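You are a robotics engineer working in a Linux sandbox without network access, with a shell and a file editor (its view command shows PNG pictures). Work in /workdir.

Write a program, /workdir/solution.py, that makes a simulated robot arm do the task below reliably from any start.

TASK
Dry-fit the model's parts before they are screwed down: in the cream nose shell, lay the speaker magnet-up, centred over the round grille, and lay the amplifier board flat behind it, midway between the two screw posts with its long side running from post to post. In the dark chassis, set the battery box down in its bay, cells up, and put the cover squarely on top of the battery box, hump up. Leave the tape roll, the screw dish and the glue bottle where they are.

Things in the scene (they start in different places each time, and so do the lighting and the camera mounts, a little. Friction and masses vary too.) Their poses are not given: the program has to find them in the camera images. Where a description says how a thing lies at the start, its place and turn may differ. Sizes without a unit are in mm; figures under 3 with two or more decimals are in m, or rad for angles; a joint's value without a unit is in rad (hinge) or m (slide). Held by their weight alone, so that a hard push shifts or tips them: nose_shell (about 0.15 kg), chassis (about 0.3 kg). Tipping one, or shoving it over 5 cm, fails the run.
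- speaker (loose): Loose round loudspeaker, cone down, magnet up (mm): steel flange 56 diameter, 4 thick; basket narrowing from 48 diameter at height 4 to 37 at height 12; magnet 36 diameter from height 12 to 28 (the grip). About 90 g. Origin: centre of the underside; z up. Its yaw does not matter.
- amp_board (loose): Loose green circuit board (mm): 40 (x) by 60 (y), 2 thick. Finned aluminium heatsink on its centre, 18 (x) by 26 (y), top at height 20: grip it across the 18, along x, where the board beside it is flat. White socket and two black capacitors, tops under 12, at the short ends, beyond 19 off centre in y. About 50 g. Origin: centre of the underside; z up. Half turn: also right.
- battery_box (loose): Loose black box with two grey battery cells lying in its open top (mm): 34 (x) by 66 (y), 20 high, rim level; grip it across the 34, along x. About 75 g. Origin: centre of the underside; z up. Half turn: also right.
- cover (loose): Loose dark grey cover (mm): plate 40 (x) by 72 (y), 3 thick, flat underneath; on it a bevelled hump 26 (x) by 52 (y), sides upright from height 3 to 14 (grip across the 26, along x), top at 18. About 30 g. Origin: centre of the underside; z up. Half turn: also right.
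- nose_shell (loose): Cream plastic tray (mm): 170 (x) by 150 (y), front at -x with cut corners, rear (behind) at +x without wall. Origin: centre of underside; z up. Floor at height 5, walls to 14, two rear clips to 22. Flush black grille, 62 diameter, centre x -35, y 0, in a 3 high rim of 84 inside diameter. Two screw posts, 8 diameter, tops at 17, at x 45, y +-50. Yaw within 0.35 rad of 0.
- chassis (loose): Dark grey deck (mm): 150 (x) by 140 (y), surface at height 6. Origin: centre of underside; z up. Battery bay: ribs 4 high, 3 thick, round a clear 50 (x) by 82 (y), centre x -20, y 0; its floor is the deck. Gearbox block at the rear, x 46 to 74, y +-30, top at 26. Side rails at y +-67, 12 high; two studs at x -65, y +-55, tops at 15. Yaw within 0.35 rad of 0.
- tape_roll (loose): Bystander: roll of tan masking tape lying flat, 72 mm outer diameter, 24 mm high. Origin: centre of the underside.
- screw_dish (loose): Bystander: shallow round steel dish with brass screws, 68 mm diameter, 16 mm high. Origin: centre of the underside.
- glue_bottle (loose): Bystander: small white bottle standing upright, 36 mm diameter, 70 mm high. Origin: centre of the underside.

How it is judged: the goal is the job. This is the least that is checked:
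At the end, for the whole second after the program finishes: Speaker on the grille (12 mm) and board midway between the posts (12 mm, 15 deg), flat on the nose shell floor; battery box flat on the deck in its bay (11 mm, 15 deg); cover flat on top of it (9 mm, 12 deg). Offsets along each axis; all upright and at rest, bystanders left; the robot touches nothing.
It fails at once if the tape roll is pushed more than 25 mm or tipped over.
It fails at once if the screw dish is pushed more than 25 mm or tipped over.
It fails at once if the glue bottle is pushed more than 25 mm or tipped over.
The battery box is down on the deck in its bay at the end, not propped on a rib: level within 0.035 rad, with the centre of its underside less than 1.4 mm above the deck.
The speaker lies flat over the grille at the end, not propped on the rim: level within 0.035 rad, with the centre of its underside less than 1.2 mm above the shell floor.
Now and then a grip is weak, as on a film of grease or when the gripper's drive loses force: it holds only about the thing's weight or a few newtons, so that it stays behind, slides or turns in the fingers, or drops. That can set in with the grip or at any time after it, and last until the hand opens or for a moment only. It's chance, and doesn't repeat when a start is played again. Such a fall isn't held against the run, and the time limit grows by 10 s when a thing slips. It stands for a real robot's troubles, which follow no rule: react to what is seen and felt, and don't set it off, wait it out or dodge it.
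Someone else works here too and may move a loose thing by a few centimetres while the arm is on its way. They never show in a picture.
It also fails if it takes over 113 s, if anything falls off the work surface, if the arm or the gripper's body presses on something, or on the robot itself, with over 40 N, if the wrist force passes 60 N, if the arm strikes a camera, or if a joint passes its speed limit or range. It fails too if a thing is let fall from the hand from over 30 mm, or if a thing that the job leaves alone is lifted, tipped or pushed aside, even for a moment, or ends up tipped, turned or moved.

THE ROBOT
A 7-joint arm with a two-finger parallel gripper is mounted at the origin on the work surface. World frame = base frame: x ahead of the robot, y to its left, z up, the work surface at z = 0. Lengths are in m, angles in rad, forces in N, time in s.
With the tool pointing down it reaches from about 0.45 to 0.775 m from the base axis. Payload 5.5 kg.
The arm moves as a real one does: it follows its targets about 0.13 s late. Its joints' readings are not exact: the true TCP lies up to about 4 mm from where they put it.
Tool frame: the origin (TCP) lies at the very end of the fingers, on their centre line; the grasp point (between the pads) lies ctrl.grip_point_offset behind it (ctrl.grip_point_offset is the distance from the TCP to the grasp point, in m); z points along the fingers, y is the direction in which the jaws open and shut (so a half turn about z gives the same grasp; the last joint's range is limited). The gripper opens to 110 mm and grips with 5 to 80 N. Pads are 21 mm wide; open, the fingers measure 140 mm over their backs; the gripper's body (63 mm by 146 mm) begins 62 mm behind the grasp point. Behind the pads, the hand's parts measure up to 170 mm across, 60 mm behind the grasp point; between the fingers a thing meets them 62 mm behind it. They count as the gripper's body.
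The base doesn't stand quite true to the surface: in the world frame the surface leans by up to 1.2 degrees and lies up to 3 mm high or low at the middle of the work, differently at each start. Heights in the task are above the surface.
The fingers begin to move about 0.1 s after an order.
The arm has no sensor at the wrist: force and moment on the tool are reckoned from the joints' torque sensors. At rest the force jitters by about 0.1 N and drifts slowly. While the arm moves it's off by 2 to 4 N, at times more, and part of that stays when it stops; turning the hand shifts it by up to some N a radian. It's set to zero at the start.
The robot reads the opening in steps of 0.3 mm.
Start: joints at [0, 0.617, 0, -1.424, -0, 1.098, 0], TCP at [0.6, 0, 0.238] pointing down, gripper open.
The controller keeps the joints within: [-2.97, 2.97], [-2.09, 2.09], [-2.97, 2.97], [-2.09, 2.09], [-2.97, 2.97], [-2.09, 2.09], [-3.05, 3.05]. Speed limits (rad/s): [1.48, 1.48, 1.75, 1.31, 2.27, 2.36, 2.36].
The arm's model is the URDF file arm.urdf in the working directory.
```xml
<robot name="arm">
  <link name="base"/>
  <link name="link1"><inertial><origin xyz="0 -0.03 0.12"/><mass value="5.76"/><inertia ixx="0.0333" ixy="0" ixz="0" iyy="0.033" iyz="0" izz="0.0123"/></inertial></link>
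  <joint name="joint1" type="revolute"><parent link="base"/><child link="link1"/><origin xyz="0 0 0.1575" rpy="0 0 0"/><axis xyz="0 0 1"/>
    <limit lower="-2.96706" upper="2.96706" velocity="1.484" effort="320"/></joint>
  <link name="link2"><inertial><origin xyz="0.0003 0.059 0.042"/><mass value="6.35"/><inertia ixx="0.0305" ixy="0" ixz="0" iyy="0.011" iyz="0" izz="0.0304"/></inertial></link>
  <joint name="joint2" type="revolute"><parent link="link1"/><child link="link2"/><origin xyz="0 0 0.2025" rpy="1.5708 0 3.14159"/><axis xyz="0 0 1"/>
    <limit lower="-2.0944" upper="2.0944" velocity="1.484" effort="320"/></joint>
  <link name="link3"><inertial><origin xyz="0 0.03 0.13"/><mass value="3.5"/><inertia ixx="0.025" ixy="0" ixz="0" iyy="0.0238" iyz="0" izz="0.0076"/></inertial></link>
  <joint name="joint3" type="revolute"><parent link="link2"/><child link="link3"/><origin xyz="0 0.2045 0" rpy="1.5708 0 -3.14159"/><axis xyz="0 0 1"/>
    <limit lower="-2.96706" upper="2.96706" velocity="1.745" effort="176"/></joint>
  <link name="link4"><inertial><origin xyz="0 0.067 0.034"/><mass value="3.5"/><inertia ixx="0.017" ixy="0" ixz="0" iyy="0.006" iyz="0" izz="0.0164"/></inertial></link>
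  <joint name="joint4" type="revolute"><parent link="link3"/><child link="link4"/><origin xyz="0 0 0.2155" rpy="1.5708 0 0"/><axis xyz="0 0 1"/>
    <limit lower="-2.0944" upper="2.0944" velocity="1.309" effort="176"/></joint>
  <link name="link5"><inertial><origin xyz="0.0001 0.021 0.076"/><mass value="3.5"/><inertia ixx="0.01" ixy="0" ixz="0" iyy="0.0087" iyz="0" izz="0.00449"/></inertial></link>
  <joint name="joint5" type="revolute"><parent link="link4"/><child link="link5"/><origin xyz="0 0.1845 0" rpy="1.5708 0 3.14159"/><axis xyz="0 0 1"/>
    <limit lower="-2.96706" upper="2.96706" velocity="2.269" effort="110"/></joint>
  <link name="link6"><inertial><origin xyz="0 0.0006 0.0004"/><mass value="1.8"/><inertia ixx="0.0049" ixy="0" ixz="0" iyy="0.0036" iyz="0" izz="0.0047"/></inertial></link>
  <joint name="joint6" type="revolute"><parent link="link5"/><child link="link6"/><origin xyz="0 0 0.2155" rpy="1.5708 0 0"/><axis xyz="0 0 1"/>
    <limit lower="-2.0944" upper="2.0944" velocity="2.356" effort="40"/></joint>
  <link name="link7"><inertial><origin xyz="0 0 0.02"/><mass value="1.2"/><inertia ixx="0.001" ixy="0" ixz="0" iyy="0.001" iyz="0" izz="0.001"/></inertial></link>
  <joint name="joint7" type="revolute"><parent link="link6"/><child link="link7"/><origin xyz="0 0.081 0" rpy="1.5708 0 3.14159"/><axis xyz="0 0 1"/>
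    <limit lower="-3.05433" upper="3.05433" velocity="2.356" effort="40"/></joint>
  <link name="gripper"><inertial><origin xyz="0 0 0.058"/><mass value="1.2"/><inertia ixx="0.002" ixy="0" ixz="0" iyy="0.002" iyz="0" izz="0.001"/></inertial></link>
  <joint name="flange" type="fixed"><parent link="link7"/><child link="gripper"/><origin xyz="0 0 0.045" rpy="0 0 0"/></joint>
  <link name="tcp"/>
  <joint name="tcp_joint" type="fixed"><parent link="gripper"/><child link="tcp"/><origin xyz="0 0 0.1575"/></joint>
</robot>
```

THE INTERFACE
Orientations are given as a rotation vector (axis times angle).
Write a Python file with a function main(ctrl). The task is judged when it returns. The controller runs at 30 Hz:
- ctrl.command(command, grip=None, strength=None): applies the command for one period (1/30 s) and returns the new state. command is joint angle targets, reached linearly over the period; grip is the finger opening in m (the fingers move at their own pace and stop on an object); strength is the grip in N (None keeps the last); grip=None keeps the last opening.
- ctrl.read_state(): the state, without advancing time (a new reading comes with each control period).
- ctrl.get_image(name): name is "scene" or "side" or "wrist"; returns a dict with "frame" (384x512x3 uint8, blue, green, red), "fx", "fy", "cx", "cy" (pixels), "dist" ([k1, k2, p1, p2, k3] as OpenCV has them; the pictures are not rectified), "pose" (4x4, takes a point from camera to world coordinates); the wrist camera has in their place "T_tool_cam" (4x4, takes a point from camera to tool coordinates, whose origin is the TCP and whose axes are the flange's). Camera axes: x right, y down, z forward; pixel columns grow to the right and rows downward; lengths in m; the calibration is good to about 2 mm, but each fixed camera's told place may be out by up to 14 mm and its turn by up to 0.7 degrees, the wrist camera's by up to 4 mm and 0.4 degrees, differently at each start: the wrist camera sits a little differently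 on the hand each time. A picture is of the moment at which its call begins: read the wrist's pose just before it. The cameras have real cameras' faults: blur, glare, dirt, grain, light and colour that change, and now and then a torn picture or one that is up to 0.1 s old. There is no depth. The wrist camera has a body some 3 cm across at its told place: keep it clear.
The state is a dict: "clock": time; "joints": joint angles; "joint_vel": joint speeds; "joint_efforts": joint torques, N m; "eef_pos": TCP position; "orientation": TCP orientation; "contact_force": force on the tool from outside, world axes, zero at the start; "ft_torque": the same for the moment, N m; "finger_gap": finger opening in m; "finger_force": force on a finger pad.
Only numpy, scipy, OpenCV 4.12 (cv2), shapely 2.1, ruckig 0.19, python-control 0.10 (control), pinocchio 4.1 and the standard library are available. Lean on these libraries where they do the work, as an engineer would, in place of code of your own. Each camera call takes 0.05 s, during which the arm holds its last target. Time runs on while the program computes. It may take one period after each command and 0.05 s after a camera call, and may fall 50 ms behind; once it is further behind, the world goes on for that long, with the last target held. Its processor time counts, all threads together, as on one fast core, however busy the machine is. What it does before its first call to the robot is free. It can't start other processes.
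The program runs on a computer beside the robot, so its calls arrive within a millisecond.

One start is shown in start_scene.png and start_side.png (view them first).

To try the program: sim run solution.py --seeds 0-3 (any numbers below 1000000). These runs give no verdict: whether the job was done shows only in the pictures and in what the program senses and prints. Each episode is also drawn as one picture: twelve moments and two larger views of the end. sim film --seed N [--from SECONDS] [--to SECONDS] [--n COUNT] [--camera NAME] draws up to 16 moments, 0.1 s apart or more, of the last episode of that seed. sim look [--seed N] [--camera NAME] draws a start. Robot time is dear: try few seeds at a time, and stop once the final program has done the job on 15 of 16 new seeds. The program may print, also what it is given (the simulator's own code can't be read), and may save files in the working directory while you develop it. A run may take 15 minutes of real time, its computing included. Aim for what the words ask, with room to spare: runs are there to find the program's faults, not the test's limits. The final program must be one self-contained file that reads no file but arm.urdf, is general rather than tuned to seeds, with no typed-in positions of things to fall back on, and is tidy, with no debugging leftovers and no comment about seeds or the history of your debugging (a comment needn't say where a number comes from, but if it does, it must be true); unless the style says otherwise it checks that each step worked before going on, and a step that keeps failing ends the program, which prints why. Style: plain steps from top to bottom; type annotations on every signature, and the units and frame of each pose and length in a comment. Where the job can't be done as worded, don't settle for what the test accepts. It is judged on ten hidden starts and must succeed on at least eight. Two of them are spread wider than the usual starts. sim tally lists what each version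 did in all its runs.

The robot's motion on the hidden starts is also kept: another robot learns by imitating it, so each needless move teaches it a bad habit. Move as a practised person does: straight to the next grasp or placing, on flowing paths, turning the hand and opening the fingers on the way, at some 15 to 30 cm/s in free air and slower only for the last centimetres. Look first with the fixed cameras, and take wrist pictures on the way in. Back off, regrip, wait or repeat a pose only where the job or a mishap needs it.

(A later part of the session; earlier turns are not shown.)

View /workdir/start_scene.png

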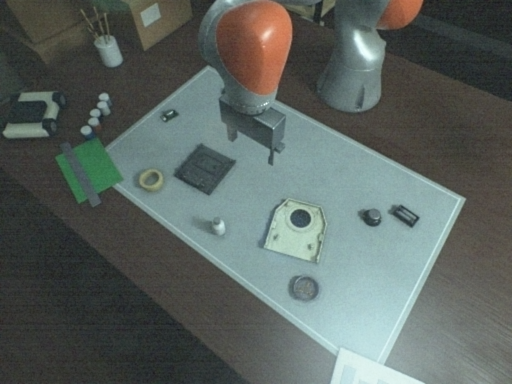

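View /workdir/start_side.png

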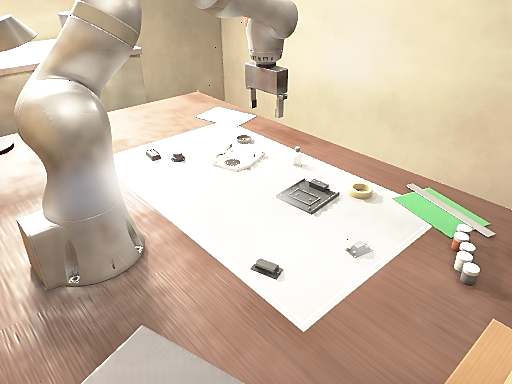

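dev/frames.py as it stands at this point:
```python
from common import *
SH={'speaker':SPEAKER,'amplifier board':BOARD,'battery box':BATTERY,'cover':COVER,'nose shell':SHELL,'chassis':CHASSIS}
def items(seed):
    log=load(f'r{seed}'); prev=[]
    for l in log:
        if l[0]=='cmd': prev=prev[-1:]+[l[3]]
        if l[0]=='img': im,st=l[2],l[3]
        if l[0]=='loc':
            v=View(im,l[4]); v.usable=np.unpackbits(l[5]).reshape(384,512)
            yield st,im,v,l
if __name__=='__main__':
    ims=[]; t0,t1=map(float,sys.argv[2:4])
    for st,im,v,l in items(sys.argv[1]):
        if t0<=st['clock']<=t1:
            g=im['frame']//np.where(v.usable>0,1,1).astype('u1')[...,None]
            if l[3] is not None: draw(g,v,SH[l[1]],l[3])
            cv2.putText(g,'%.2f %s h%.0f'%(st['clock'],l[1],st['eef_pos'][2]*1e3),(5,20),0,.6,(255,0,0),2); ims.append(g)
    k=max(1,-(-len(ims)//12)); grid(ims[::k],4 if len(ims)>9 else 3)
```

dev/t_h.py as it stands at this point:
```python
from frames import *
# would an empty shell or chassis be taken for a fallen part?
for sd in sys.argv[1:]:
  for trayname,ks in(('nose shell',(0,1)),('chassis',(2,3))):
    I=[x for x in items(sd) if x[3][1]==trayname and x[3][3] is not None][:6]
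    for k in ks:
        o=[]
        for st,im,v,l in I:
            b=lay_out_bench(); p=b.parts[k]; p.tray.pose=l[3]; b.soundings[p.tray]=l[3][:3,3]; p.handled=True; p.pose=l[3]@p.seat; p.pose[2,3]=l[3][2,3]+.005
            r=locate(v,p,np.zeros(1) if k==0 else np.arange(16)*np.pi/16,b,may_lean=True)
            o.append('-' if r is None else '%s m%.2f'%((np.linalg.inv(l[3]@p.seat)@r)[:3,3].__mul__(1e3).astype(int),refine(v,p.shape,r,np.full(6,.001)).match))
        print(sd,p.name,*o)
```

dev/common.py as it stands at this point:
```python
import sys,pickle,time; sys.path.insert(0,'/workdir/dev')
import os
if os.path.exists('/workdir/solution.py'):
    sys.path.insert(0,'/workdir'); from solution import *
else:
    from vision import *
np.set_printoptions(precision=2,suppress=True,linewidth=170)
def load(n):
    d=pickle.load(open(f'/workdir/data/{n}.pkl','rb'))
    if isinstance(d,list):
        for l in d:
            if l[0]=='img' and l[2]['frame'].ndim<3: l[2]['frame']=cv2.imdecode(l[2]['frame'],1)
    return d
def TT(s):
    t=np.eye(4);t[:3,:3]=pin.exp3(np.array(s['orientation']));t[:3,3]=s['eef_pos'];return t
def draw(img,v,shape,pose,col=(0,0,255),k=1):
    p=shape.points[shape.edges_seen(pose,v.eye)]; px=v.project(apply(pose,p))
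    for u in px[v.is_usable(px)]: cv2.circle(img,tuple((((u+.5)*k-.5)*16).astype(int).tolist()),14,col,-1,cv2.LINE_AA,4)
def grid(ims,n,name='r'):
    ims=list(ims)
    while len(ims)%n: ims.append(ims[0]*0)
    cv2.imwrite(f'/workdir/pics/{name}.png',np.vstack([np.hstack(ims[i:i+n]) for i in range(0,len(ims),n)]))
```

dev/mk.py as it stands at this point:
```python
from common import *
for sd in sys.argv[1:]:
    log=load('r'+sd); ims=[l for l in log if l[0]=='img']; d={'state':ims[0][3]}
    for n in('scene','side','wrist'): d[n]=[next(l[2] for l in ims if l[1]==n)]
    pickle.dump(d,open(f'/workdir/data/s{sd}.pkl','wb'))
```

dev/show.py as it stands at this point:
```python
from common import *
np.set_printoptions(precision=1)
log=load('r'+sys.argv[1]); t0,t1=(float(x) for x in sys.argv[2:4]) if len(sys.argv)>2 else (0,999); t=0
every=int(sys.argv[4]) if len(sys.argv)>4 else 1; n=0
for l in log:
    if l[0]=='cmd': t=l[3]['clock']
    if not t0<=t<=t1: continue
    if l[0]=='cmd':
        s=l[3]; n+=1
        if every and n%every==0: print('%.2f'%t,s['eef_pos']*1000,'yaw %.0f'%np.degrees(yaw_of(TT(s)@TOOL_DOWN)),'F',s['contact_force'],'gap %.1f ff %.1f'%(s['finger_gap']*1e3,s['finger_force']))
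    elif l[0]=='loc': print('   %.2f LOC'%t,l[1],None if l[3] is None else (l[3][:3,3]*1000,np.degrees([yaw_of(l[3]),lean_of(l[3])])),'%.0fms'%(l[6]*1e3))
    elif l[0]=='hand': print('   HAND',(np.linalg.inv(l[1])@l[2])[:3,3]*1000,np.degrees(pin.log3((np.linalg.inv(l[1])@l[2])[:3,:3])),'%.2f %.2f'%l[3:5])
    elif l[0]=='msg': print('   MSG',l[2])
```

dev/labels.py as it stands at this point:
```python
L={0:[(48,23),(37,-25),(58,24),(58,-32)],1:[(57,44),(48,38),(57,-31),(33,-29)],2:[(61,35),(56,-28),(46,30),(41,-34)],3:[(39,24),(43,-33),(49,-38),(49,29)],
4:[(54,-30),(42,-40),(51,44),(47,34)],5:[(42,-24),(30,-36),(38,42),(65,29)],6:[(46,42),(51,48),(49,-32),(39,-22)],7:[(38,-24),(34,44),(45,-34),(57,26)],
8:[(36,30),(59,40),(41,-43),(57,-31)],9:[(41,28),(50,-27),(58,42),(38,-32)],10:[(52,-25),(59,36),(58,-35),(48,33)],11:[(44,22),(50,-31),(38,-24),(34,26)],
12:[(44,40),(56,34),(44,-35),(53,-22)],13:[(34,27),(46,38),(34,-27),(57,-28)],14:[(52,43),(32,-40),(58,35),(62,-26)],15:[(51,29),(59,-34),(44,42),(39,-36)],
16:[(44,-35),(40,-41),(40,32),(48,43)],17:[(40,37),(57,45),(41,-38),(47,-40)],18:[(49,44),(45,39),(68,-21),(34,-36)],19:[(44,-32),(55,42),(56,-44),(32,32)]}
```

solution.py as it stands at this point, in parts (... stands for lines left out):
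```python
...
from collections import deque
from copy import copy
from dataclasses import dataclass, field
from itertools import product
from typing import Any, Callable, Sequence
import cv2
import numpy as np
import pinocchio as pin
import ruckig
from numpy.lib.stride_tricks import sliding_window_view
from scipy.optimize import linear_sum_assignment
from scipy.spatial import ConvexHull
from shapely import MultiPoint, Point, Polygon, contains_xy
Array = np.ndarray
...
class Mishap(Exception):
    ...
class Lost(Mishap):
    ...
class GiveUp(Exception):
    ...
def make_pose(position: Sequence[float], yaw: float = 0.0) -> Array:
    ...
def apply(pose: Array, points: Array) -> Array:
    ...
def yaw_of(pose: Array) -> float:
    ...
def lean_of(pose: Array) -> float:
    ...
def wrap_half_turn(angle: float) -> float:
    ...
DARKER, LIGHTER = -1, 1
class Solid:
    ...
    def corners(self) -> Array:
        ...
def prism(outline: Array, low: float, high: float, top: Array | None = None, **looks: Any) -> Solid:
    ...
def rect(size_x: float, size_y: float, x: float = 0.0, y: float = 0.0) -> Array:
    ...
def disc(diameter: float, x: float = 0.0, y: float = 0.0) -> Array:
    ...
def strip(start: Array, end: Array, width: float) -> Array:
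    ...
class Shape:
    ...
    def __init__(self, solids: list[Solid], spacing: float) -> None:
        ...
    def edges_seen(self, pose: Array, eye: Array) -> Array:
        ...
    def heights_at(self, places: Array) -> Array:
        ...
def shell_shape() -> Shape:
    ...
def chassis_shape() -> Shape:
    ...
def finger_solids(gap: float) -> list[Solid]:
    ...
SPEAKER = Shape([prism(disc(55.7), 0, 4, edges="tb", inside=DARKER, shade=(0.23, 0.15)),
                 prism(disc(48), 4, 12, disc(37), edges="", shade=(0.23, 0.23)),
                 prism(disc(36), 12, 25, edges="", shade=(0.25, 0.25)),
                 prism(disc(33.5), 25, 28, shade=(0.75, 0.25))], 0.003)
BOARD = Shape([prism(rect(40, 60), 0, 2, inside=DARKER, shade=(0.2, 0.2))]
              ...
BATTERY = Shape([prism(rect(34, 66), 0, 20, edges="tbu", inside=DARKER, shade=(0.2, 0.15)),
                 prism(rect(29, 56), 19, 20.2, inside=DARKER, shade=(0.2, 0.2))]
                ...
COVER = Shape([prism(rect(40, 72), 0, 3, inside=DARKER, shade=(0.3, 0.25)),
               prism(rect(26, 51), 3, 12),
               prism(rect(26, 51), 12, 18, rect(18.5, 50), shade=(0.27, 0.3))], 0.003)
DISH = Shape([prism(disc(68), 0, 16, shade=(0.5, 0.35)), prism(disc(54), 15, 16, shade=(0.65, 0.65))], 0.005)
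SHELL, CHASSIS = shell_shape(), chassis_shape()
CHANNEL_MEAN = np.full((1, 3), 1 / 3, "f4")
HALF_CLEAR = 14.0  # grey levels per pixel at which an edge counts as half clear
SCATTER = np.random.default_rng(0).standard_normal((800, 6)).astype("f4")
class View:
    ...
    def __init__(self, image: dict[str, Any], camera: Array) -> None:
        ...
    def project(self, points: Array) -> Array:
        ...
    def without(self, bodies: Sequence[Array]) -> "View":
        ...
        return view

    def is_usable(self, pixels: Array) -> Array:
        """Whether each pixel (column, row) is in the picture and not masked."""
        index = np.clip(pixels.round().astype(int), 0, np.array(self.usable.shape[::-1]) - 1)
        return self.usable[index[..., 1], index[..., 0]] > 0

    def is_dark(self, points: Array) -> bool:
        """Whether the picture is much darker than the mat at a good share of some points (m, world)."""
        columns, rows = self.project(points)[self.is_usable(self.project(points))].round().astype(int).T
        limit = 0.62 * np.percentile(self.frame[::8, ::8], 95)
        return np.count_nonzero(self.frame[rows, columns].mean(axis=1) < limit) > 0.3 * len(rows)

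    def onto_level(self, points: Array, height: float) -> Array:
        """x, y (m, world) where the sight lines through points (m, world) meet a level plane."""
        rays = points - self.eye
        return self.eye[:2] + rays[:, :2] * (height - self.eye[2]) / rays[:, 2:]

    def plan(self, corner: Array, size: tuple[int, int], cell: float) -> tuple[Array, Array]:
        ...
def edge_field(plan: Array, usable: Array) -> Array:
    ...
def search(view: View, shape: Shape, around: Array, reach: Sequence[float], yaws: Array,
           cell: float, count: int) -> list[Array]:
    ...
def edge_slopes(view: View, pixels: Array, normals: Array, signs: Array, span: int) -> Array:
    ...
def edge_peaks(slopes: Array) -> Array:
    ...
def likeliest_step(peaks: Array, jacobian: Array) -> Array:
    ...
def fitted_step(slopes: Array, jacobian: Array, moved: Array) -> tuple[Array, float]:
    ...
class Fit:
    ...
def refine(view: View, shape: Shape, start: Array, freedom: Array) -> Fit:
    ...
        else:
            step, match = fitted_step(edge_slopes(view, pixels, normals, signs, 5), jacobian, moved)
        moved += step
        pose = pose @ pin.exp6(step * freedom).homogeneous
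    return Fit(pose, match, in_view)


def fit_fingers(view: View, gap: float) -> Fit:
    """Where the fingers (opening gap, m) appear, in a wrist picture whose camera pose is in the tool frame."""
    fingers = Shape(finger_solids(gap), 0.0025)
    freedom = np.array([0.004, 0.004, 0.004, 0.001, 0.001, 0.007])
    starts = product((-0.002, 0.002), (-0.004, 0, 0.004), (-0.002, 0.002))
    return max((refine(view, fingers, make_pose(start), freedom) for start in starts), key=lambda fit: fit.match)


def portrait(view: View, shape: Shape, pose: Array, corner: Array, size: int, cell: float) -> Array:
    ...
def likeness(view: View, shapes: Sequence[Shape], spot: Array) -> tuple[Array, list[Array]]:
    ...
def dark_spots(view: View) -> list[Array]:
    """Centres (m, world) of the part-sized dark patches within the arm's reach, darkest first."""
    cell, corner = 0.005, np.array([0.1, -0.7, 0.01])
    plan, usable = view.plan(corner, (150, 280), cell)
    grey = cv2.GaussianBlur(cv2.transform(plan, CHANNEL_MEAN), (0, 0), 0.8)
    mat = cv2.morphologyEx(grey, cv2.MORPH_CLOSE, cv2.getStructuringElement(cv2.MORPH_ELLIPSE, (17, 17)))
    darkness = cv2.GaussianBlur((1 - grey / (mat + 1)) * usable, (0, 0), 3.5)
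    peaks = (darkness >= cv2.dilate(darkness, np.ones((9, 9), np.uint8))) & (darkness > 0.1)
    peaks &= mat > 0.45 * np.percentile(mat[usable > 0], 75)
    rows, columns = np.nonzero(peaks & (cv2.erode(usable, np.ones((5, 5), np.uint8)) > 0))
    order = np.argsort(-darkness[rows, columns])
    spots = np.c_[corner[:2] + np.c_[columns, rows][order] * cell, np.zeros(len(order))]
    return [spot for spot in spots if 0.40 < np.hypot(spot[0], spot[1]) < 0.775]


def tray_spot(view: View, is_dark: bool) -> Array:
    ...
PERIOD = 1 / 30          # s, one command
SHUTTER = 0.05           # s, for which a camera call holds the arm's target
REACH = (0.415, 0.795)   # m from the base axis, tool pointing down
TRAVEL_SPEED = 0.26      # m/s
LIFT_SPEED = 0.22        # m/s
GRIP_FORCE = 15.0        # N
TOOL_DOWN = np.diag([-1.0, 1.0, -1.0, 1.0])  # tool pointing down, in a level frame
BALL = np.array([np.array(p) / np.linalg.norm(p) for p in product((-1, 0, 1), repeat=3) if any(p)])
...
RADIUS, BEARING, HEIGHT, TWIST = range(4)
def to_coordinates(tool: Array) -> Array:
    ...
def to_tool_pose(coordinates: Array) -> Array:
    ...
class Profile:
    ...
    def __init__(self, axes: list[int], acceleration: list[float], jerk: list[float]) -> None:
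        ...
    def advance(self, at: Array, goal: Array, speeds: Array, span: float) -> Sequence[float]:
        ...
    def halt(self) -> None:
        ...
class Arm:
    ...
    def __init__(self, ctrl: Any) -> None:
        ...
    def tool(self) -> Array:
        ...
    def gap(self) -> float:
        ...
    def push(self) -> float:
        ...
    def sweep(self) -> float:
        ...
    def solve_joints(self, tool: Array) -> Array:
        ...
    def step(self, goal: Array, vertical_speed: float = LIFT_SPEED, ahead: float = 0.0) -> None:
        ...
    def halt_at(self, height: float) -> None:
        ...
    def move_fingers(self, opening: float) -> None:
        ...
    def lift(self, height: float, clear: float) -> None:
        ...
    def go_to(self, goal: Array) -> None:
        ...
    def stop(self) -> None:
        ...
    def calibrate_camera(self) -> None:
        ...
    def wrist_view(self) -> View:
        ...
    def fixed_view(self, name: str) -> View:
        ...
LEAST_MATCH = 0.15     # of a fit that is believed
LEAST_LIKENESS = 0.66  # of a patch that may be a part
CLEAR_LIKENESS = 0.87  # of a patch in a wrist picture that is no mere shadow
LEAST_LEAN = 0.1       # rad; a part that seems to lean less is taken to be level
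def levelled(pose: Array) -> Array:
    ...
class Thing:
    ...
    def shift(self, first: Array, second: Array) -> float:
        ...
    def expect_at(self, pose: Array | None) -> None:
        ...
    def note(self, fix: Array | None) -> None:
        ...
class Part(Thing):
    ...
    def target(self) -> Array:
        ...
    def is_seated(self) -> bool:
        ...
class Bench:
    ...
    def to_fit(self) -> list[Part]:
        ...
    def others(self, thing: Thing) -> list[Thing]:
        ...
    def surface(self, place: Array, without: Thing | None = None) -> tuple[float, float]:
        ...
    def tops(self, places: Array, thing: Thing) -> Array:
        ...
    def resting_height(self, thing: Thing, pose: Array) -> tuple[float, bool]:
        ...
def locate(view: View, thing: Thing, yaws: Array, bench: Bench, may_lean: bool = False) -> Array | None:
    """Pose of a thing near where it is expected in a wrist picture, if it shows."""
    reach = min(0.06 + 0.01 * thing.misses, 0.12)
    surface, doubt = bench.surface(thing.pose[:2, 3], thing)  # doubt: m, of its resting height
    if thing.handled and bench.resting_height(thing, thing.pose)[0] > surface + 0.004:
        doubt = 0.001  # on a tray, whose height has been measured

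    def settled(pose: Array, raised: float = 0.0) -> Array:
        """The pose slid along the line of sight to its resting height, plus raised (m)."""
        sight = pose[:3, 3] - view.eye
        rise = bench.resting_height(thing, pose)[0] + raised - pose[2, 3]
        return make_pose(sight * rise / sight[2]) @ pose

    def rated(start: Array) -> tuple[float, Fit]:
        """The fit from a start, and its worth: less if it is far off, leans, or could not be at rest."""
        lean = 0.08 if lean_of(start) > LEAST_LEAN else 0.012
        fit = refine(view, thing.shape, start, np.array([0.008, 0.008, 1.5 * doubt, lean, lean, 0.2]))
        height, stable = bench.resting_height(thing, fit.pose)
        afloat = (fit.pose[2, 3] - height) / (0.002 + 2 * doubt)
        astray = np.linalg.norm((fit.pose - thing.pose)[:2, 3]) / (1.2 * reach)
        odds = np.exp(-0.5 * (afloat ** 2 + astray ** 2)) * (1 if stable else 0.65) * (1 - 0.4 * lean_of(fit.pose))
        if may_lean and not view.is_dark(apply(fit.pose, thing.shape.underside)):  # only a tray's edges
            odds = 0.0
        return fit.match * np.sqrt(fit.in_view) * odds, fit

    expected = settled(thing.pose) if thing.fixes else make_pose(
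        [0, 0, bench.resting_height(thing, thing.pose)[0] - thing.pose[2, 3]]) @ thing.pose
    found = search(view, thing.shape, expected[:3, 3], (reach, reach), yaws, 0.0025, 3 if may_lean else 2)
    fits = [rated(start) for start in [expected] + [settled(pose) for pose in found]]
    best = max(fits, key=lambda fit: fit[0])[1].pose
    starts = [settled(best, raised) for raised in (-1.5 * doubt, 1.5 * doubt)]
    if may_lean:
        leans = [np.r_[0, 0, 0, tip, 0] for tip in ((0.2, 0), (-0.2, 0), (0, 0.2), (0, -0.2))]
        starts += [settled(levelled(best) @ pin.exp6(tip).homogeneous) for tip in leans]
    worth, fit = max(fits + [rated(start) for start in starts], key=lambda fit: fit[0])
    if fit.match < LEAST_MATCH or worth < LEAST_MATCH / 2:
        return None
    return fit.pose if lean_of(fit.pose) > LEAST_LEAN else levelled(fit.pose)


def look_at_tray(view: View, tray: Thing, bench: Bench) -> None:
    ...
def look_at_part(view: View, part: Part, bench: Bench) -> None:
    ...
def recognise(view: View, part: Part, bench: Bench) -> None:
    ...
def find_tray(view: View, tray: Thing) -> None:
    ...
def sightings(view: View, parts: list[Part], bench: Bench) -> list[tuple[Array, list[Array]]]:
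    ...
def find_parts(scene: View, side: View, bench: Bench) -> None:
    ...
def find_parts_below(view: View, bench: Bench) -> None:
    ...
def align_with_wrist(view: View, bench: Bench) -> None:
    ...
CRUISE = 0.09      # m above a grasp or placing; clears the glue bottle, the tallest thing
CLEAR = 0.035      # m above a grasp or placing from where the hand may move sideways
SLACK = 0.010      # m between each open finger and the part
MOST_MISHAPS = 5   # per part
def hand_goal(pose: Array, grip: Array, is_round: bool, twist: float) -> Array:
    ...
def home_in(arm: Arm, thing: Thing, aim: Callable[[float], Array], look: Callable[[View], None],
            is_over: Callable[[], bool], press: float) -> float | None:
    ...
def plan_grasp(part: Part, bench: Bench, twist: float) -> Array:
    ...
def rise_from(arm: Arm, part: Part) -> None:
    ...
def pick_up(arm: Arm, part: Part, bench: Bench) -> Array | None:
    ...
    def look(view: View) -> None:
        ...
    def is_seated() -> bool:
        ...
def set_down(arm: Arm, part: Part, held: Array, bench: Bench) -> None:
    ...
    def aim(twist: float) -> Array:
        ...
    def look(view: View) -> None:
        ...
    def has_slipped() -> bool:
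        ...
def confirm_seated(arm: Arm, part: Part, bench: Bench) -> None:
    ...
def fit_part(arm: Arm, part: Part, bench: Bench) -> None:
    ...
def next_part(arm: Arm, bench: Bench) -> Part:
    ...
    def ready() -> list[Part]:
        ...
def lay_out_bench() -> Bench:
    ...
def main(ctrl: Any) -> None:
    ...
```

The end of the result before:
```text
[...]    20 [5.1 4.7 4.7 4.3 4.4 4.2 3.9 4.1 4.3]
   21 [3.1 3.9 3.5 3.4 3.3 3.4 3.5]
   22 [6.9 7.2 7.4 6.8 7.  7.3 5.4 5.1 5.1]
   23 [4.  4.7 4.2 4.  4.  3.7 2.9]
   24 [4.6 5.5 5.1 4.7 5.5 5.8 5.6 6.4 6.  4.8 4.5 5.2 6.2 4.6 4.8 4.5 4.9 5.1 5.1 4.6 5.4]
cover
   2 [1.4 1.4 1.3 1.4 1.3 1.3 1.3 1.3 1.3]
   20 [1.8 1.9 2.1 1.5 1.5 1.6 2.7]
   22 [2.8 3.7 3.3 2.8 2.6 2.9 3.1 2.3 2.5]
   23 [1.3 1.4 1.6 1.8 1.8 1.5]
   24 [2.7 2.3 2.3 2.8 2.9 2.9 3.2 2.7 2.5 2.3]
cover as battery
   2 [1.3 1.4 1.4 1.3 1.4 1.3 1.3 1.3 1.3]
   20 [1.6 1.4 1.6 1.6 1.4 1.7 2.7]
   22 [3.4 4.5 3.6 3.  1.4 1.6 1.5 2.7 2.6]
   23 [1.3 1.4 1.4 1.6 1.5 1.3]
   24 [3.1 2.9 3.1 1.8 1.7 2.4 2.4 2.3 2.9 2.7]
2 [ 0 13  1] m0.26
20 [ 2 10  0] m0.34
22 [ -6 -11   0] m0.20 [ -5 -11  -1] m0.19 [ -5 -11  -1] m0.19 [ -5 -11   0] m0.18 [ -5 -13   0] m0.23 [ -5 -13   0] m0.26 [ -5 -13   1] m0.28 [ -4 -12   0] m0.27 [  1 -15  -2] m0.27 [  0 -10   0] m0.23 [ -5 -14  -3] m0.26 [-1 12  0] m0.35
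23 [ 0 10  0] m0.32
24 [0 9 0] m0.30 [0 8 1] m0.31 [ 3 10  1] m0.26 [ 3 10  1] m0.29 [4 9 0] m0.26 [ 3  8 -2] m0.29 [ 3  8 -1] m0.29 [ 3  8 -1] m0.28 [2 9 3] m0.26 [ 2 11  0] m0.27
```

```bash
cd /workdir && export OMP_NUM_THREADS=1 OPENBLAS_NUM_THREADS=1; cat > dev/t_h3.py <<'E'
from frames import *
FR=np.array([.003,.003,.001,.005,.005,.05])
for sd in sys.argv[1:]:
    I=list(items(sd)); o=[]; B=None
    for st,im,v,l in I:
        if l[1]=='chassis' and l[3] is not None: T=l[3]
        if l[3] is None or 'T' not in dir() or np.linalg.norm((T-l[3])[:2,3])>.05: continue
        if l[1]=='battery box': B=l[3]; o.append('%.2f/%.2f'%(refine(v,BATTERY,B,FR).match,refine(v,COVER,B@make_pose([0,0,.02]),FR).match))
        if l[1]=='cover': o.append('COV %.2f/%.2f'%(refine(v,BATTERY,B,FR).match,refine(v,COVER,l[3],FR).match))
    print(sd,*o); del T
E
python3 dev/t_h3.py 2 20 22 23 24
```

```text
2 0.26/0.22 COV 0.09/0.21
20 0.35/0.28 COV 0.13/0.25
22 0.19/0.18 0.28/0.18 0.26/0.19 0.22/0.14 0.23/0.15 0.31/0.20 0.35/0.23 0.37/0.24 0.36/0.24 0.38/0.23 0.35/0.22 0.38/0.24 0.31/0.31 COV 0.09/0.15 COV 0.10/0.19
23 0.33/0.26 COV 0.10/0.22
24 0.20/0.22 0.35/0.21 0.38/0.26 0.35/0.25 0.34/0.25 0.31/0.21 0.33/0.23 0.35/0.21 0.34/0.23 0.34/0.24 0.37/0.25 COV 0.08/0.15 COV 0.11/0.15 COV 0.13/0.20
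```

```bash
cd /workdir && export OMP_NUM_THREADS=1 OPENBLAS_NUM_THREADS=1; python3 - <<'E'
exec(open('dev/ed.py').read())
between('    def is_dark(','    def onto_level(','''    def brightness(self, points: Array) -> Array:
        """Grey levels at those of some points (m, world) that can be seen."""
        pixels = self.project(points)
        columns, rows = pixels[self.is_usable(pixels)].round().astype(int).T
        return self.frame[rows, columns].mean(axis=1)

''')
rep('''def fit_fingers(''','''def shading(view: View, shape: Shape, pose: Array) -> float:
    """How far (0..1) the picture is dark where a part is dark, and light on its top if that is of metal."""
    crown = shape.solids[-1]
    spots = np.vstack([share * crown.top + (1 - share) * crown.top.mean(axis=0) for share in (0.2, 0.4, 0.6, 0.8)])
    body, top = (view.brightness(apply(pose, points)) for points in (shape.underside, spots))
    if min(len(body), len(top)) < 4:
        return 0.5
    dark = np.percentile(body, 18) + 1
    if dark > 0.62 * np.percentile(view.frame[::8, ::8], 95):
        return 0.0
    return float(np.clip((np.median(top) / dark - 1.1) / 0.7, 0, 1)) if crown.shade[0] > 0.6 else 1.0


def fit_fingers(''')
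rep('''        if may_lean and not view.is_dark(apply(fit.pose, thing.shape.underside)):  # only a tray's edges
            odds = 0.0
''','''        if fallen:  # the edges of a tray can pass for a part's
            odds *= shading(view, thing.shape, fit.pose)
''')
s=s.replace("may_lean","fallen")
rep('''    """Pose of a thing near where it is expected in a wrist picture, if it shows."""''','''    """Pose of a thing near where it is expected in a wrist picture, if it shows. A fallen part may lean."""''')
rep('''        part.note(locate(view, part, yaws, bench, fallen=True))
''','''        below, slight = part.goes_on, np.array([0.003, 0.003, 0.001, 0.005, 0.005, 0.05])
        if below is not None and refine(view, below.shape, below.pose, slight).match > 0.18:
            view = view.without([apply(below.pose, below.shape.corners)])  # lying bare, it could pass for the part
        part.note(locate(view, part, yaws, bench, fallen=True))
''')
save()
E
sed -i 's/may_lean/fallen/' dev/*.py; python3 dev/t_h.py 20 21 23 24 25
cat > dev/t_r.py <<'E'
from frames import *
for sd in sys.argv[1:]:
    o=[]
    for st,im,v,l in items(sd):
        if l[7] and l[3] is not None: o.append('%s%.1f'%(l[1][0],shading(v,SH[l[1]],l[3])))
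    print(sd,*o)
E
python3 dev/t_r.py 22 24 25
```

```text
20 speaker - - [4 0 0] m0.32 [4 0 0] m0.37 [3 0 0] m0.35 [3 0 0] m0.33
20 amplifier board - - - - - -
20 battery box - - - - - -
20 cover [ -4   4 -17] m0.18 - - - [-15 -58 -11] m0.18 [-32 -34  -8] m0.23
21 speaker - - - - - -
21 amplifier board [18 52  8] m0.29 - - - - [10 53 10] m0.22
21 amplifier board
21 amplifier board
23 speaker - - - - - -
23 amplifier board [19 51 16] m0.30 - - - - -
23 battery box - - - - - -
23 cover [ -5   5 -19] m0.19 [-32  37  -7] m0.22 [ -5   5 -19] m0.23 [ -3  56 -12] m0.19 - -
24 speaker - - - [ 26 -45   1] m0.15 - -
24 amplifier board - [-52 -33   0] m0.18 [-57 -37   0] m0.19 [-57 -36   0] m0.19 - -
24 battery box [-2  3  1] m0.19 [-3 22  6] m0.33 - - - -
24 cover [  1   6 -18] m0.18 [ -5  -4 -20] m0.17 - - [ -5  -3 -19] m0.18 -
25 speaker - - -
25 amplifier board [ 19 -68  12] m0.24 - -
25 battery box -
25 cover [ 14  52 -13] m0.25
22 s1.0 s1.0 b1.0 b1.0 b1.0 b1.0 b1.0 b1.0 b1.0 b1.0 b1.0 b1.0 b1.0 b1.0 a1.0 a1.0 a1.0 a0.8 a1.0 a1.0 a1.0 a1.0 a1.0 a1.0 a1.0 a1.0 a1.0 a1.0 a1.0 a1.0 a1.0 a1.0 a1.0 a1.0 a1.0 a1.0 a1.0 c1.0 c1.0
24 a1.0 a1.0 a1.0 a1.0 a1.0 a1.0 a1.0 a1.0 a1.0 a1.0 a1.0 a1.0 s1.0 s1.0 s1.0 s1.0 s1.0 s1.0 s1.0 s1.0 s1.0 s1.0 s1.0 b1.0 b1.0 b1.0 b1.0 b1.0 b1.0 b1.0 b1.0 b1.0 b1.0 c1.0 c1.0 c1.0
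25 a0.0 a0.0 a0.0 a0.0 a0.0 a0.0 a0.0 a0.0 a0.0 a0.1 a0.1 a0.3 a0.0 a0.7 a0.6 a0.8 a1.0 a1.0 a1.0 a1.0 a1.0 a1.0 a1.0 a1.0 a1.0 a0.4 a0.0 a1.0 a1.0 a1.0 a1.0 a1.0 a1.0 a1.0 a1.0 a0.5 a0.0 a1.0 a1.0 a1.0 a1.0 a1.0 a1.0 a1.0 a1.0 a1.0 a0.7 a0.9 a0.8 a0.9 a0.8 a1.0 a1.0 a1.0 a1.0 a0.9 a0.7 a0.5 a0.7 a0.9 a1.0 a0.8 a0.9 a1.0 a1.0 a1.0 a1.0 a1.0 a1.0 a0.4 a0.8 a0.9 a1.0 a1.0 a1.0 a1.0 a1.0 a1.0 a0.8 a0.2
```

```bash
cd /workdir && export OMP_NUM_THREADS=1 OPENBLAS_NUM_THREADS=1; cat > dev/t_o.py <<'E'
from common import *
import solution,inspect
src=inspect.getsource(solution.dark_spots).replace('0.40 <','0.36 <').replace('< 0.775','< 0.82').replace('(150, 280)','(160, 280)'); exec(src)
class Fake:
    def __init__(s,d): s.d=d
    def read_state(s): return s.d['state']
    def get_image(s,n): return s.d[n][0]
for i in range(24):
    b=lay_out_bench(); a=Arm(Fake(load(f's{i}'))); a.camera=np.asarray(a.ctrl.get_image('wrist')['T_tool_cam'])
    sc,si=a.fixed_view('scene'),a.fixed_view('side'); [find_tray(sc,x) for x in b.trays]
    for n,v in(('scene',sc),('side',si)):
        v=v.without([apply(t.pose,t.shape.corners) for t in b.trays])
        for s in dark_spots(v)[:9]:
            r=np.hypot(*s[:2])
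            if not .4<r<.775:
                l=likeness(v,[p.shape for p in b.parts]+[DISH],s)[0]
                if l[:4].max()>.66: print(i,n,s[:2],'%.3f'%r,l)
E
python3 dev/t_o.py
```

```text
0 scene [ 0.73 -0.29] 0.790 [0.73 0.7  0.55 0.68 0.48]
1 scene [ 0.74 -0.24] 0.780 [0.66 0.66 0.48 0.63 0.43]
1 side [ 0.73 -0.27] 0.780 [0.61 0.64 0.88 0.82 0.37]
2 scene [0.71 0.32] 0.781 [0.63 0.62 0.77 0.74 0.87]
2 scene [ 0.71 -0.36] 0.801 [0.78 0.72 0.56 0.69 0.49]
2 side [0.8  0.06] 0.797 [0.66 0.79 0.42 0.69 0.42]
2 side [ 0.71 -0.34] 0.794 [0.63 0.68 0.6  0.74 0.36]
3 scene [0.78 0.23] 0.807 [0.66 0.75 0.72 0.86 0.52]
3 side [ 0.74 -0.32] 0.811 [0.69 0.84 0.59 0.75 0.56]
4 scene [ 0.72 -0.3 ] 0.780 [0.75 0.68 0.57 0.71 0.51]
4 side [0.71 0.33] 0.790 [0.67 0.88 0.46 0.71 0.56]
5 side [0.76 0.3 ] 0.815 [0.7  0.83 0.48 0.69 0.44]
6 scene [0.75 0.3 ] 0.808 [0.6  0.7  0.76 0.85 0.52]
6 scene [0.56 0.55] 0.781 [0.54 0.65 0.68 0.72 0.37]
6 side [ 0.77 -0.23] 0.804 [0.76 0.86 0.47 0.71 0.38]
6 side [0.75 0.3 ] 0.808 [0.45 0.57 0.55 0.66 0.42]
7 scene [ 0.75 -0.28] 0.802 [0.69 0.68 0.83 0.77 0.83]
7 side [ 0.76 -0.27] 0.807 [0.74 0.73 0.66 0.76 0.68]
8 scene [0.74 0.28] 0.791 [0.72 0.76 0.71 0.86 0.51]
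8 side [ 0.76 -0.29] 0.809 [0.58 0.72 0.58 0.75 0.51]
9 scene [0.71 0.32] 0.785 [0.65 0.6  0.77 0.71 0.9 ]
9 side [0.7  0.33] 0.778 [0.64 0.68 0.49 0.61 0.52]
10 scene [0.74 0.24] 0.776 [0.72 0.77 0.72 0.86 0.53]
11 scene [0.78 0.12] 0.783 [0.71 0.76 0.67 0.84 0.52]
12 scene [ 0.79 -0.04] 0.786 [0.7  0.76 0.74 0.86 0.55]
12 side [ 0.74 -0.25] 0.783 [0.69 0.81 0.54 0.72 0.65]
12 side [0.8  0.01] 0.805 [0.74 0.75 0.83 0.85 0.49]
13 scene [0.72 0.32] 0.792 [0.59 0.62 0.74 0.72 0.86]
13 side [0.73 0.34] 0.805 [0.63 0.72 0.41 0.67 0.44]
13 side [ 0.75 -0.23] 0.784 [0.47 0.5  0.46 0.69 0.29]
14 scene [0.78 0.01] 0.780 [0.79 0.7  0.75 0.74 0.9 ]
14 side [ 0.77 -0.21] 0.798 [0.56 0.7  0.47 0.66 0.56]
16 side [0.72 0.37] 0.810 [0.68 0.86 0.47 0.7  0.58]
17 scene [0.73 0.32] 0.800 [0.54 0.51 0.74 0.68 0.84]
17 scene [0.56 0.56] 0.785 [0.47 0.55 0.72 0.69 0.48]
17 side [0.72 0.34] 0.798 [0.71 0.87 0.56 0.8  0.58]
17 side [ 0.71 -0.34] 0.787 [0.67 0.66 0.53 0.64 0.33]
18 scene [ 0.78 -0.01] 0.780 [0.73 0.66 0.71 0.7  0.93]
18 side [0.72 0.33] 0.794 [0.59 0.63 0.69 0.63 0.57]
19 scene [ 0.72 -0.32] 0.790 [0.78 0.76 0.52 0.67 0.42]
19 side [ 0.72 -0.3 ] 0.780 [0.67 0.69 0.58 0.74 0.35]
20 scene [ 0.71 -0.32] 0.781 [0.49 0.53 0.69 0.62 0.76]
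20 side [ 0.73 -0.29] 0.787 [0.83 0.79 0.6  0.81 0.65]
22 scene [0.77 0.26] 0.813 [0.66 0.74 0.71 0.84 0.53]
22 scene [ 0.77 -0.25] 0.805 [0.38 0.39 0.67 0.54 0.71]
```

```bash
cd /workdir && export OMP_NUM_THREADS=1 OPENBLAS_NUM_THREADS=1; python3 dev/mk.py 24 25; cat > dev/t_q.py <<'E'
from common import *
import solution
class Fake:
    def __init__(s,d): s.d=d
    def read_state(s): return s.d['state']
    def get_image(s,n): return s.d[n][0]
ol=solution.linear_sum_assignment
def ls(m,maximize=False):
    r=ol(m,maximize=maximize)
    if maximize:
        m=np.array(m); a=dict(zip(r[1],r[0])); rest=[j for j in range(len(m)) if j not in r[0]]
        print(i,np.array([m[a[k],k] if k in a else 0 for k in range(4)]),'unassigned',[m[j] for j in rest])
    return r
solution.linear_sum_assignment=ls
for i in range(26):
    b=lay_out_bench(); a=Arm(Fake(load(f's{i}'))); a.camera=np.asarray(a.ctrl.get_image('wrist')['T_tool_cam'])
    sc,si=a.fixed_view('scene'),a.fixed_view('side'); [find_tray(sc,x) for x in b.trays]; find_parts(sc,si,b)
E
python3 dev/t_q.py; for s in 1 2 20 21 22 23 24 25; do python3 dev/show.py $s 0 99 0 | grep liken; echo; done;  python3 dev/frames.py 1 0 3
```

View /workdir/pics/r.png

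```text
0 [0.88 0.96 0.75 1.  ] unassigned []
1 [0.92 1.01 0.93 0.94] unassigned []
2 [0.93 1.04 0.92 0.84] unassigned []
3 [0.9  1.01 0.73 0.98] unassigned []
4 [0.94 0.98 0.78 0.97] unassigned []
5 [0.89 0.94 0.91 0.99] unassigned [array([0.68, 0.63, 0.52, 0.74], dtype=float32), array([0.47, 0.56, 0.48, 0.74], dtype=float32)]
6 [0.88 0.75 0.92 0.84] unassigned []
7 [0.95 0.98 0.85 0.96] unassigned []
8 [0.91 0.95 0.93 1.  ] unassigned []
9 [0.92 0.99 0.91 0.95] unassigned [array([0.66, 0.64, 0.47, 0.72], dtype=float32)]
10 [0.97 0.97 0.89 0.97] unassigned []
11 [0.92 0.93 0.   0.97] unassigned []
12 [0.9  0.93 0.97 0.86] unassigned []
13 [0.94 1.05 0.71 1.  ] unassigned [array([0.63, 0.61, 0.43, 0.63], dtype=float32)]
14 [0.98 0.93 0.95 1.01] unassigned [array([0.69, 0.69, 0.58, 0.76], dtype=float32)]
15 [0.88 1.01 0.93 0.89] unassigned [array([0.71, 0.71, 0.37, 0.62], dtype=float32), array([0.6 , 0.6 , 0.57, 0.69], dtype=float32)]
16 [0.95 0.91 0.98 0.98] unassigned []
17 [0.95 0.98 0.8  0.98] unassigned []
18 [0.95 0.9  0.82 0.89] unassigned []
19 [0.98 0.94 0.9  1.  ] unassigned []
20 [0.93 0.97 0.91 0.98] unassigned [array([0.7 , 0.73, 0.61, 0.83], dtype=float32)]
21 [0.95 0.92 0.92 0.98] unassigned []
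22 [0.92 0.92 0.84 0.93] unassigned [array([0.78, 0.75, 0.72, 0.86], dtype=float32)]
23 [0.95 1.01 0.89 1.  ] unassigned []
24 [0.98 0.96 0.94 0.99] unassigned []
25 [0.95 0.94 0.9  0.96] unassigned [array([0.67, 0.68, 0.64, 0.81], dtype=float32)]
   MSG likeness [0.57 0.57 0.75 0.68 0.78]
   MSG likeness [0.78 1.01 0.84 0.64]

   MSG likeness [0.74 0.99 0.72 0.86 0.67]
   MSG likeness [0.9  0.72 0.77 0.79]
   MSG likeness [0.95 0.83 0.6 ]
   MSG likeness [0.96 0.7 ]

   MSG likeness [0.91 0.83 0.73 0.82 0.7 ]
   MSG likeness [1.   0.69 0.83 0.67]
   MSG likeness [0.85 0.78 0.52]
   MSG likeness [0.93 0.79]

   MSG likeness [0.79 1.   0.61 0.78 0.61]
   MSG likeness [0.93 0.66 0.75 0.71]

   MSG likeness [0.86 0.75 0.53 0.72 0.53]
   MSG likeness [0.6  0.8  0.73 0.64]
   MSG likeness [0.97 0.76 0.53]
   MSG likeness [0.95 0.7 ]

   MSG likeness [0.76 0.98 0.62 0.75 0.57]
   MSG likeness [0.49 0.81 0.77 0.65]
   MSG likeness [0.84 0.66 0.58]
   MSG likeness [0.93 0.65]

   MSG likeness [0.76 1.   0.67 0.81 0.6 ]
   MSG likeness [0.87 0.48 0.57 0.57]
   MSG likeness [0.86 0.79 0.54]
   MSG likeness [0.92 0.63]

   MSG likeness [0.68 1.01 0.74 0.88 0.59]
```

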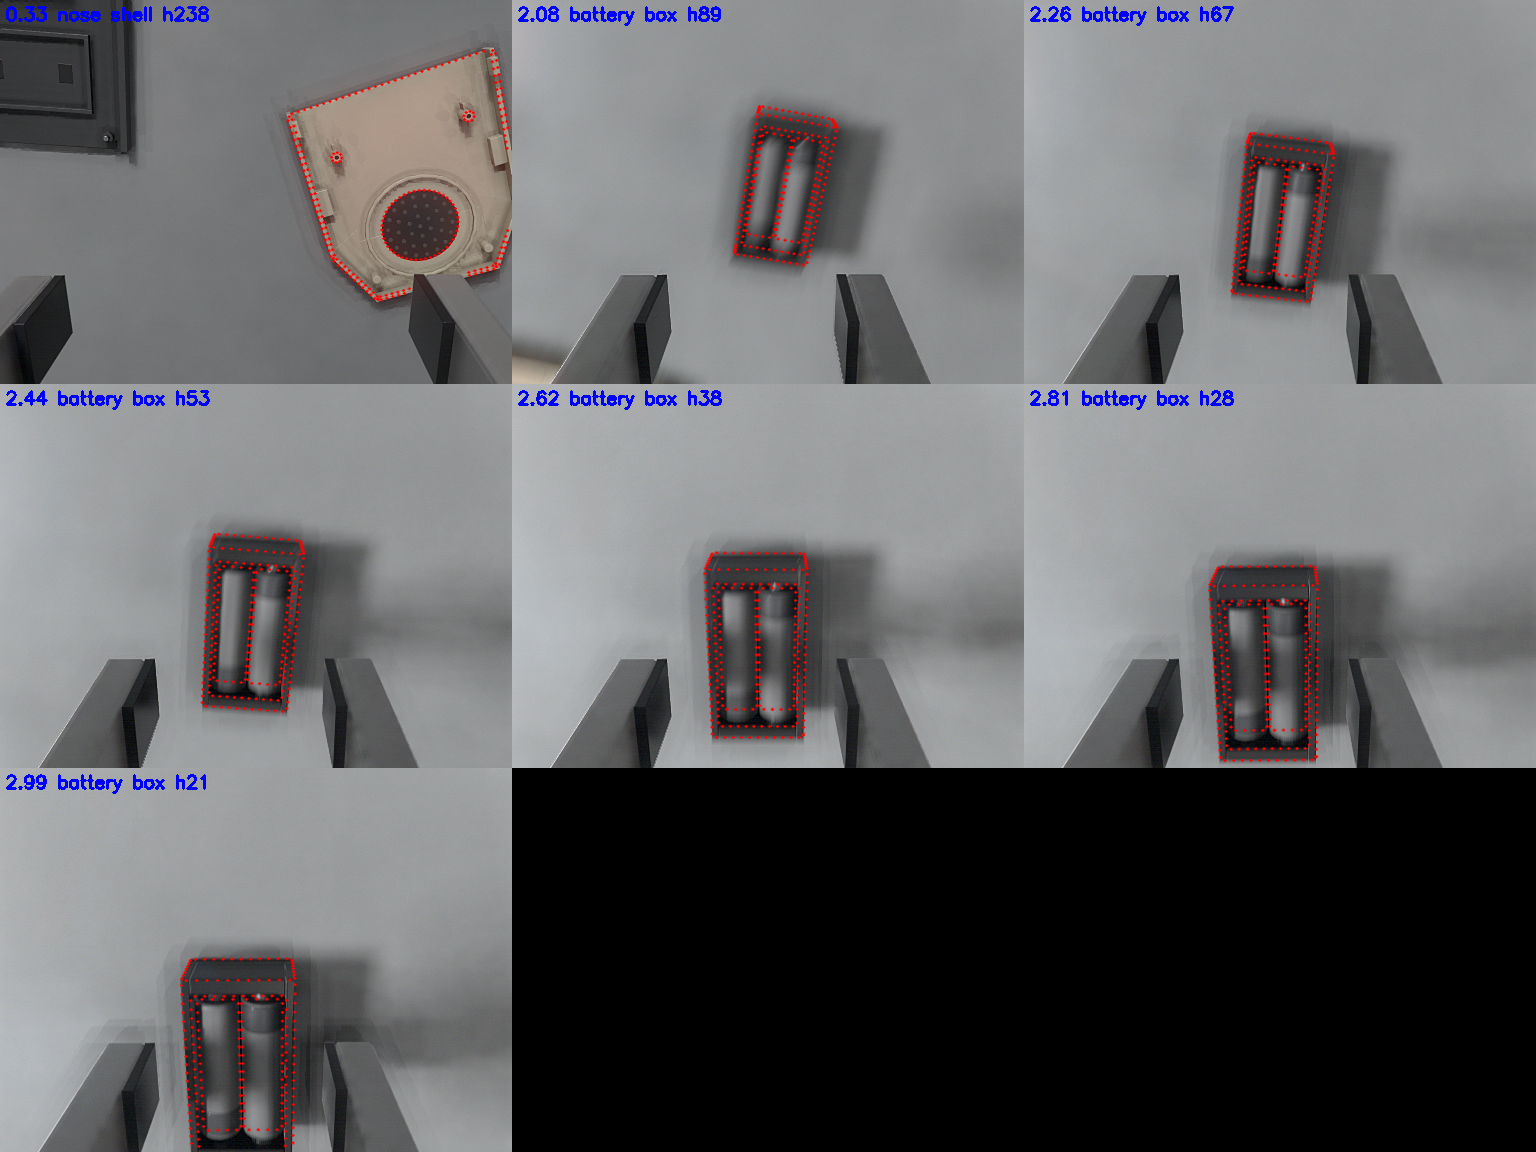

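```bash
cd /workdir && export OMP_NUM_THREADS=1 OPENBLAS_NUM_THREADS=1; cat > dev/t_k.py <<'E'
from frames import *
from labels import L
FR=np.array([.004,.004,.003,.01,.01,.15]); ALL=[SPEAKER,BOARD,BATTERY,COVER,DISH]
for sd in sys.argv[1:]:
    n={}
    for st,im,v,l in items(sd):
        if l[3] is None or l[1] in('nose shell','chassis'): continue
        n[l[1]]=n.get(l[1],0)+1
        if n[l[1]]==2:
            sc,ps=likeness(v,ALL,l[3][:3,3]); m=np.array([refine(v,s,p,FR).match for s,p in zip(ALL,ps)]); k=ALL.index(SH[l[1]]); t=sc+m
            print(sd,l[1][:7].ljust(7),sc,m,'margin %.2f -> %.2f'%(sc[k]-np.delete(sc,k).max(),t[k]-np.delete(t,k).max()),'%.2f'%t[k])
class Fake:
    def __init__(s,d): s.d=d
    def read_state(s): return s.d['state']
    def get_image(s,n): return s.d[n][0]
b=lay_out_bench(); a=Arm(Fake(load('s11'))); a.calibrate_camera(); print(L[11])
sc,si=a.fixed_view('scene'),a.fixed_view('side'); [find_tray(sc,x) for x in b.trays]
for v in(sc,si):
    v=v.without([apply(t.pose,t.shape.corners) for t in b.trays]); print()
    for s in dark_spots(v)[:9]: print(s,likeness(v,ALL,s)[0])
E
python3 dev/t_k.py 1 2 1a 3a 4a 20 21 22 23 24 25
```

```text
1 battery [0.57 0.56 0.75 0.68 0.78] [0.12 0.21 0.25 0.27 0.09] margin -0.03 -> 0.04 1.00
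1 amplifi [0.78 1.   0.68 0.84 0.64] [0.13 0.38 0.13 0.23 0.12] margin 0.17 -> 0.31 1.38
2 amplifi [0.74 1.01 0.73 0.86 0.66] [0.14 0.51 0.15 0.32 0.09] margin 0.15 -> 0.34 1.52
2 speaker [0.9  0.75 0.72 0.77 0.78] [0.43 0.12 0.07 0.1  0.11] margin 0.12 -> 0.44 1.34
2 battery [0.52 0.64 0.95 0.83 0.6 ] [0.1  0.33 0.36 0.26 0.09] margin 0.12 -> 0.22 1.31
2 cover   [0.65 0.83 0.93 0.96 0.7 ] [0.08 0.31 0.15 0.29 0.08] margin 0.03 -> 0.10 1.25
1a battery [0.57 0.57 0.78 0.71 0.78] [0.12 0.24 0.32 0.21 0.13] margin -0.00 -> 0.18 1.10
3a speaker [0.9  0.81 0.77 0.82 0.74] [0.45 0.16 0.11 0.12 0.15] margin 0.08 -> 0.37 1.35
4a speaker [0.82 0.75 0.57 0.72 0.48] [0.36 0.1  0.06 0.08 0.11] margin 0.07 -> 0.33 1.18
20 speaker [0.91 0.83 0.73 0.82 0.7 ] [0.45 0.15 0.1  0.12 0.13] margin 0.08 -> 0.38 1.36
20 amplifi [0.8  1.   0.69 0.82 0.66] [0.17 0.52 0.17 0.31 0.13] margin 0.18 -> 0.40 1.53
20 battery [0.55 0.64 0.85 0.77 0.52] [0.11 0.19 0.38 0.25 0.12] margin 0.07 -> 0.20 1.22
20 cover   [0.68 0.82 0.85 0.92 0.79] [0.08 0.35 0.15 0.28 0.09] margin 0.08 -> 0.02 1.20
21 amplifi [0.79 0.99 0.62 0.78 0.6 ] [0.17 0.51 0.14 0.27 0.13] margin 0.20 -> 0.45 1.50
21 speaker [0.93 0.78 0.66 0.75 0.7 ] [0.32 0.11 0.06 0.08 0.1 ] margin 0.15 -> 0.36 1.25
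22 speaker [0.86 0.75 0.54 0.71 0.53] [0.49 0.13 0.1  0.13 0.15] margin 0.11 -> 0.48 1.35
22 battery [0.6  0.6  0.8  0.73 0.64] [0.13 0.2  0.37 0.28 0.12] margin 0.07 -> 0.17 1.18
22 amplifi [0.7  0.97 0.65 0.76 0.52] [0.16 0.55 0.19 0.37 0.13] margin 0.21 -> 0.39 1.52
22 cover   [0.73 0.85 0.85 0.95 0.7 ] [0.14 0.41 0.2  0.37 0.12] margin 0.09 -> 0.06 1.32
23 amplifi [0.76 0.98 0.62 0.75 0.56] [0.14 0.3  0.1  0.17 0.08] margin 0.23 -> 0.36 1.28
23 battery [0.49 0.6  0.82 0.78 0.65] [0.12 0.21 0.33 0.27 0.09] margin 0.04 -> 0.10 1.15
23 speaker [0.85 0.68 0.64 0.66 0.58] [0.41 0.13 0.09 0.12 0.11] margin 0.16 -> 0.44 1.25
23 cover   [0.58 0.79 0.9  0.93 0.65] [0.1  0.35 0.18 0.32 0.1 ] margin 0.03 -> 0.12 1.25
24 amplifi [0.77 1.01 0.66 0.81 0.59] [0.15 0.57 0.19 0.31 0.13] margin 0.20 -> 0.46 1.58
24 speaker [0.87 0.64 0.48 0.57 0.56] [0.54 0.1  0.06 0.1  0.12] margin 0.23 -> 0.67 1.41
24 battery [0.6  0.69 0.87 0.79 0.55] [0.1  0.23 0.37 0.26 0.1 ] margin 0.08 -> 0.20 1.24
24 cover   [0.69 0.83 0.82 0.91 0.63] [0.13 0.35 0.17 0.31 0.12] margin 0.09 -> 0.04 1.22
25 amplifi [0.68 1.   0.74 0.88 0.58] [0.17 0.61 0.19 0.34 0.1 ] margin 0.13 -> 0.39 1.61
[(44, 22), (50, -31), (38, -24), (34, 26)]

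[0.34 0.26 0.  ] [0.76 0.87 0.85 0.97 0.6 ]
[0.44 0.22 0.  ] [0.9  0.82 0.76 0.81 0.68]
[ 0.51 -0.31  0.  ] [0.83 0.9  0.66 0.87 0.45]
[ 0.68 -0.26  0.  ] [0.57 0.53 0.51 0.56 0.37]
[0.74 0.02 0.  ] [0.56 0.52 0.64 0.59 0.83]

[ 0.38 -0.24  0.  ] [0.66 0.65 0.63 0.66 0.63]
[ 0.49 -0.3   0.  ] [0.85 0.96 0.58 0.82 0.53]
[0.77 0.05 0.  ] [0.8  0.75 0.63 0.76 0.62]
[ 0.72 -0.22  0.  ] [0.79 0.82 0.52 0.76 0.57]
[ 0.69 -0.26  0.  ] [0.48 0.47 0.61 0.46 0.39]
[0.44 0.24 0.  ] [0.88 0.82 0.57 0.81 0.46]
[0.34 0.25 0.  ] [0.49 0.55 0.28 0.48 0.15]
```

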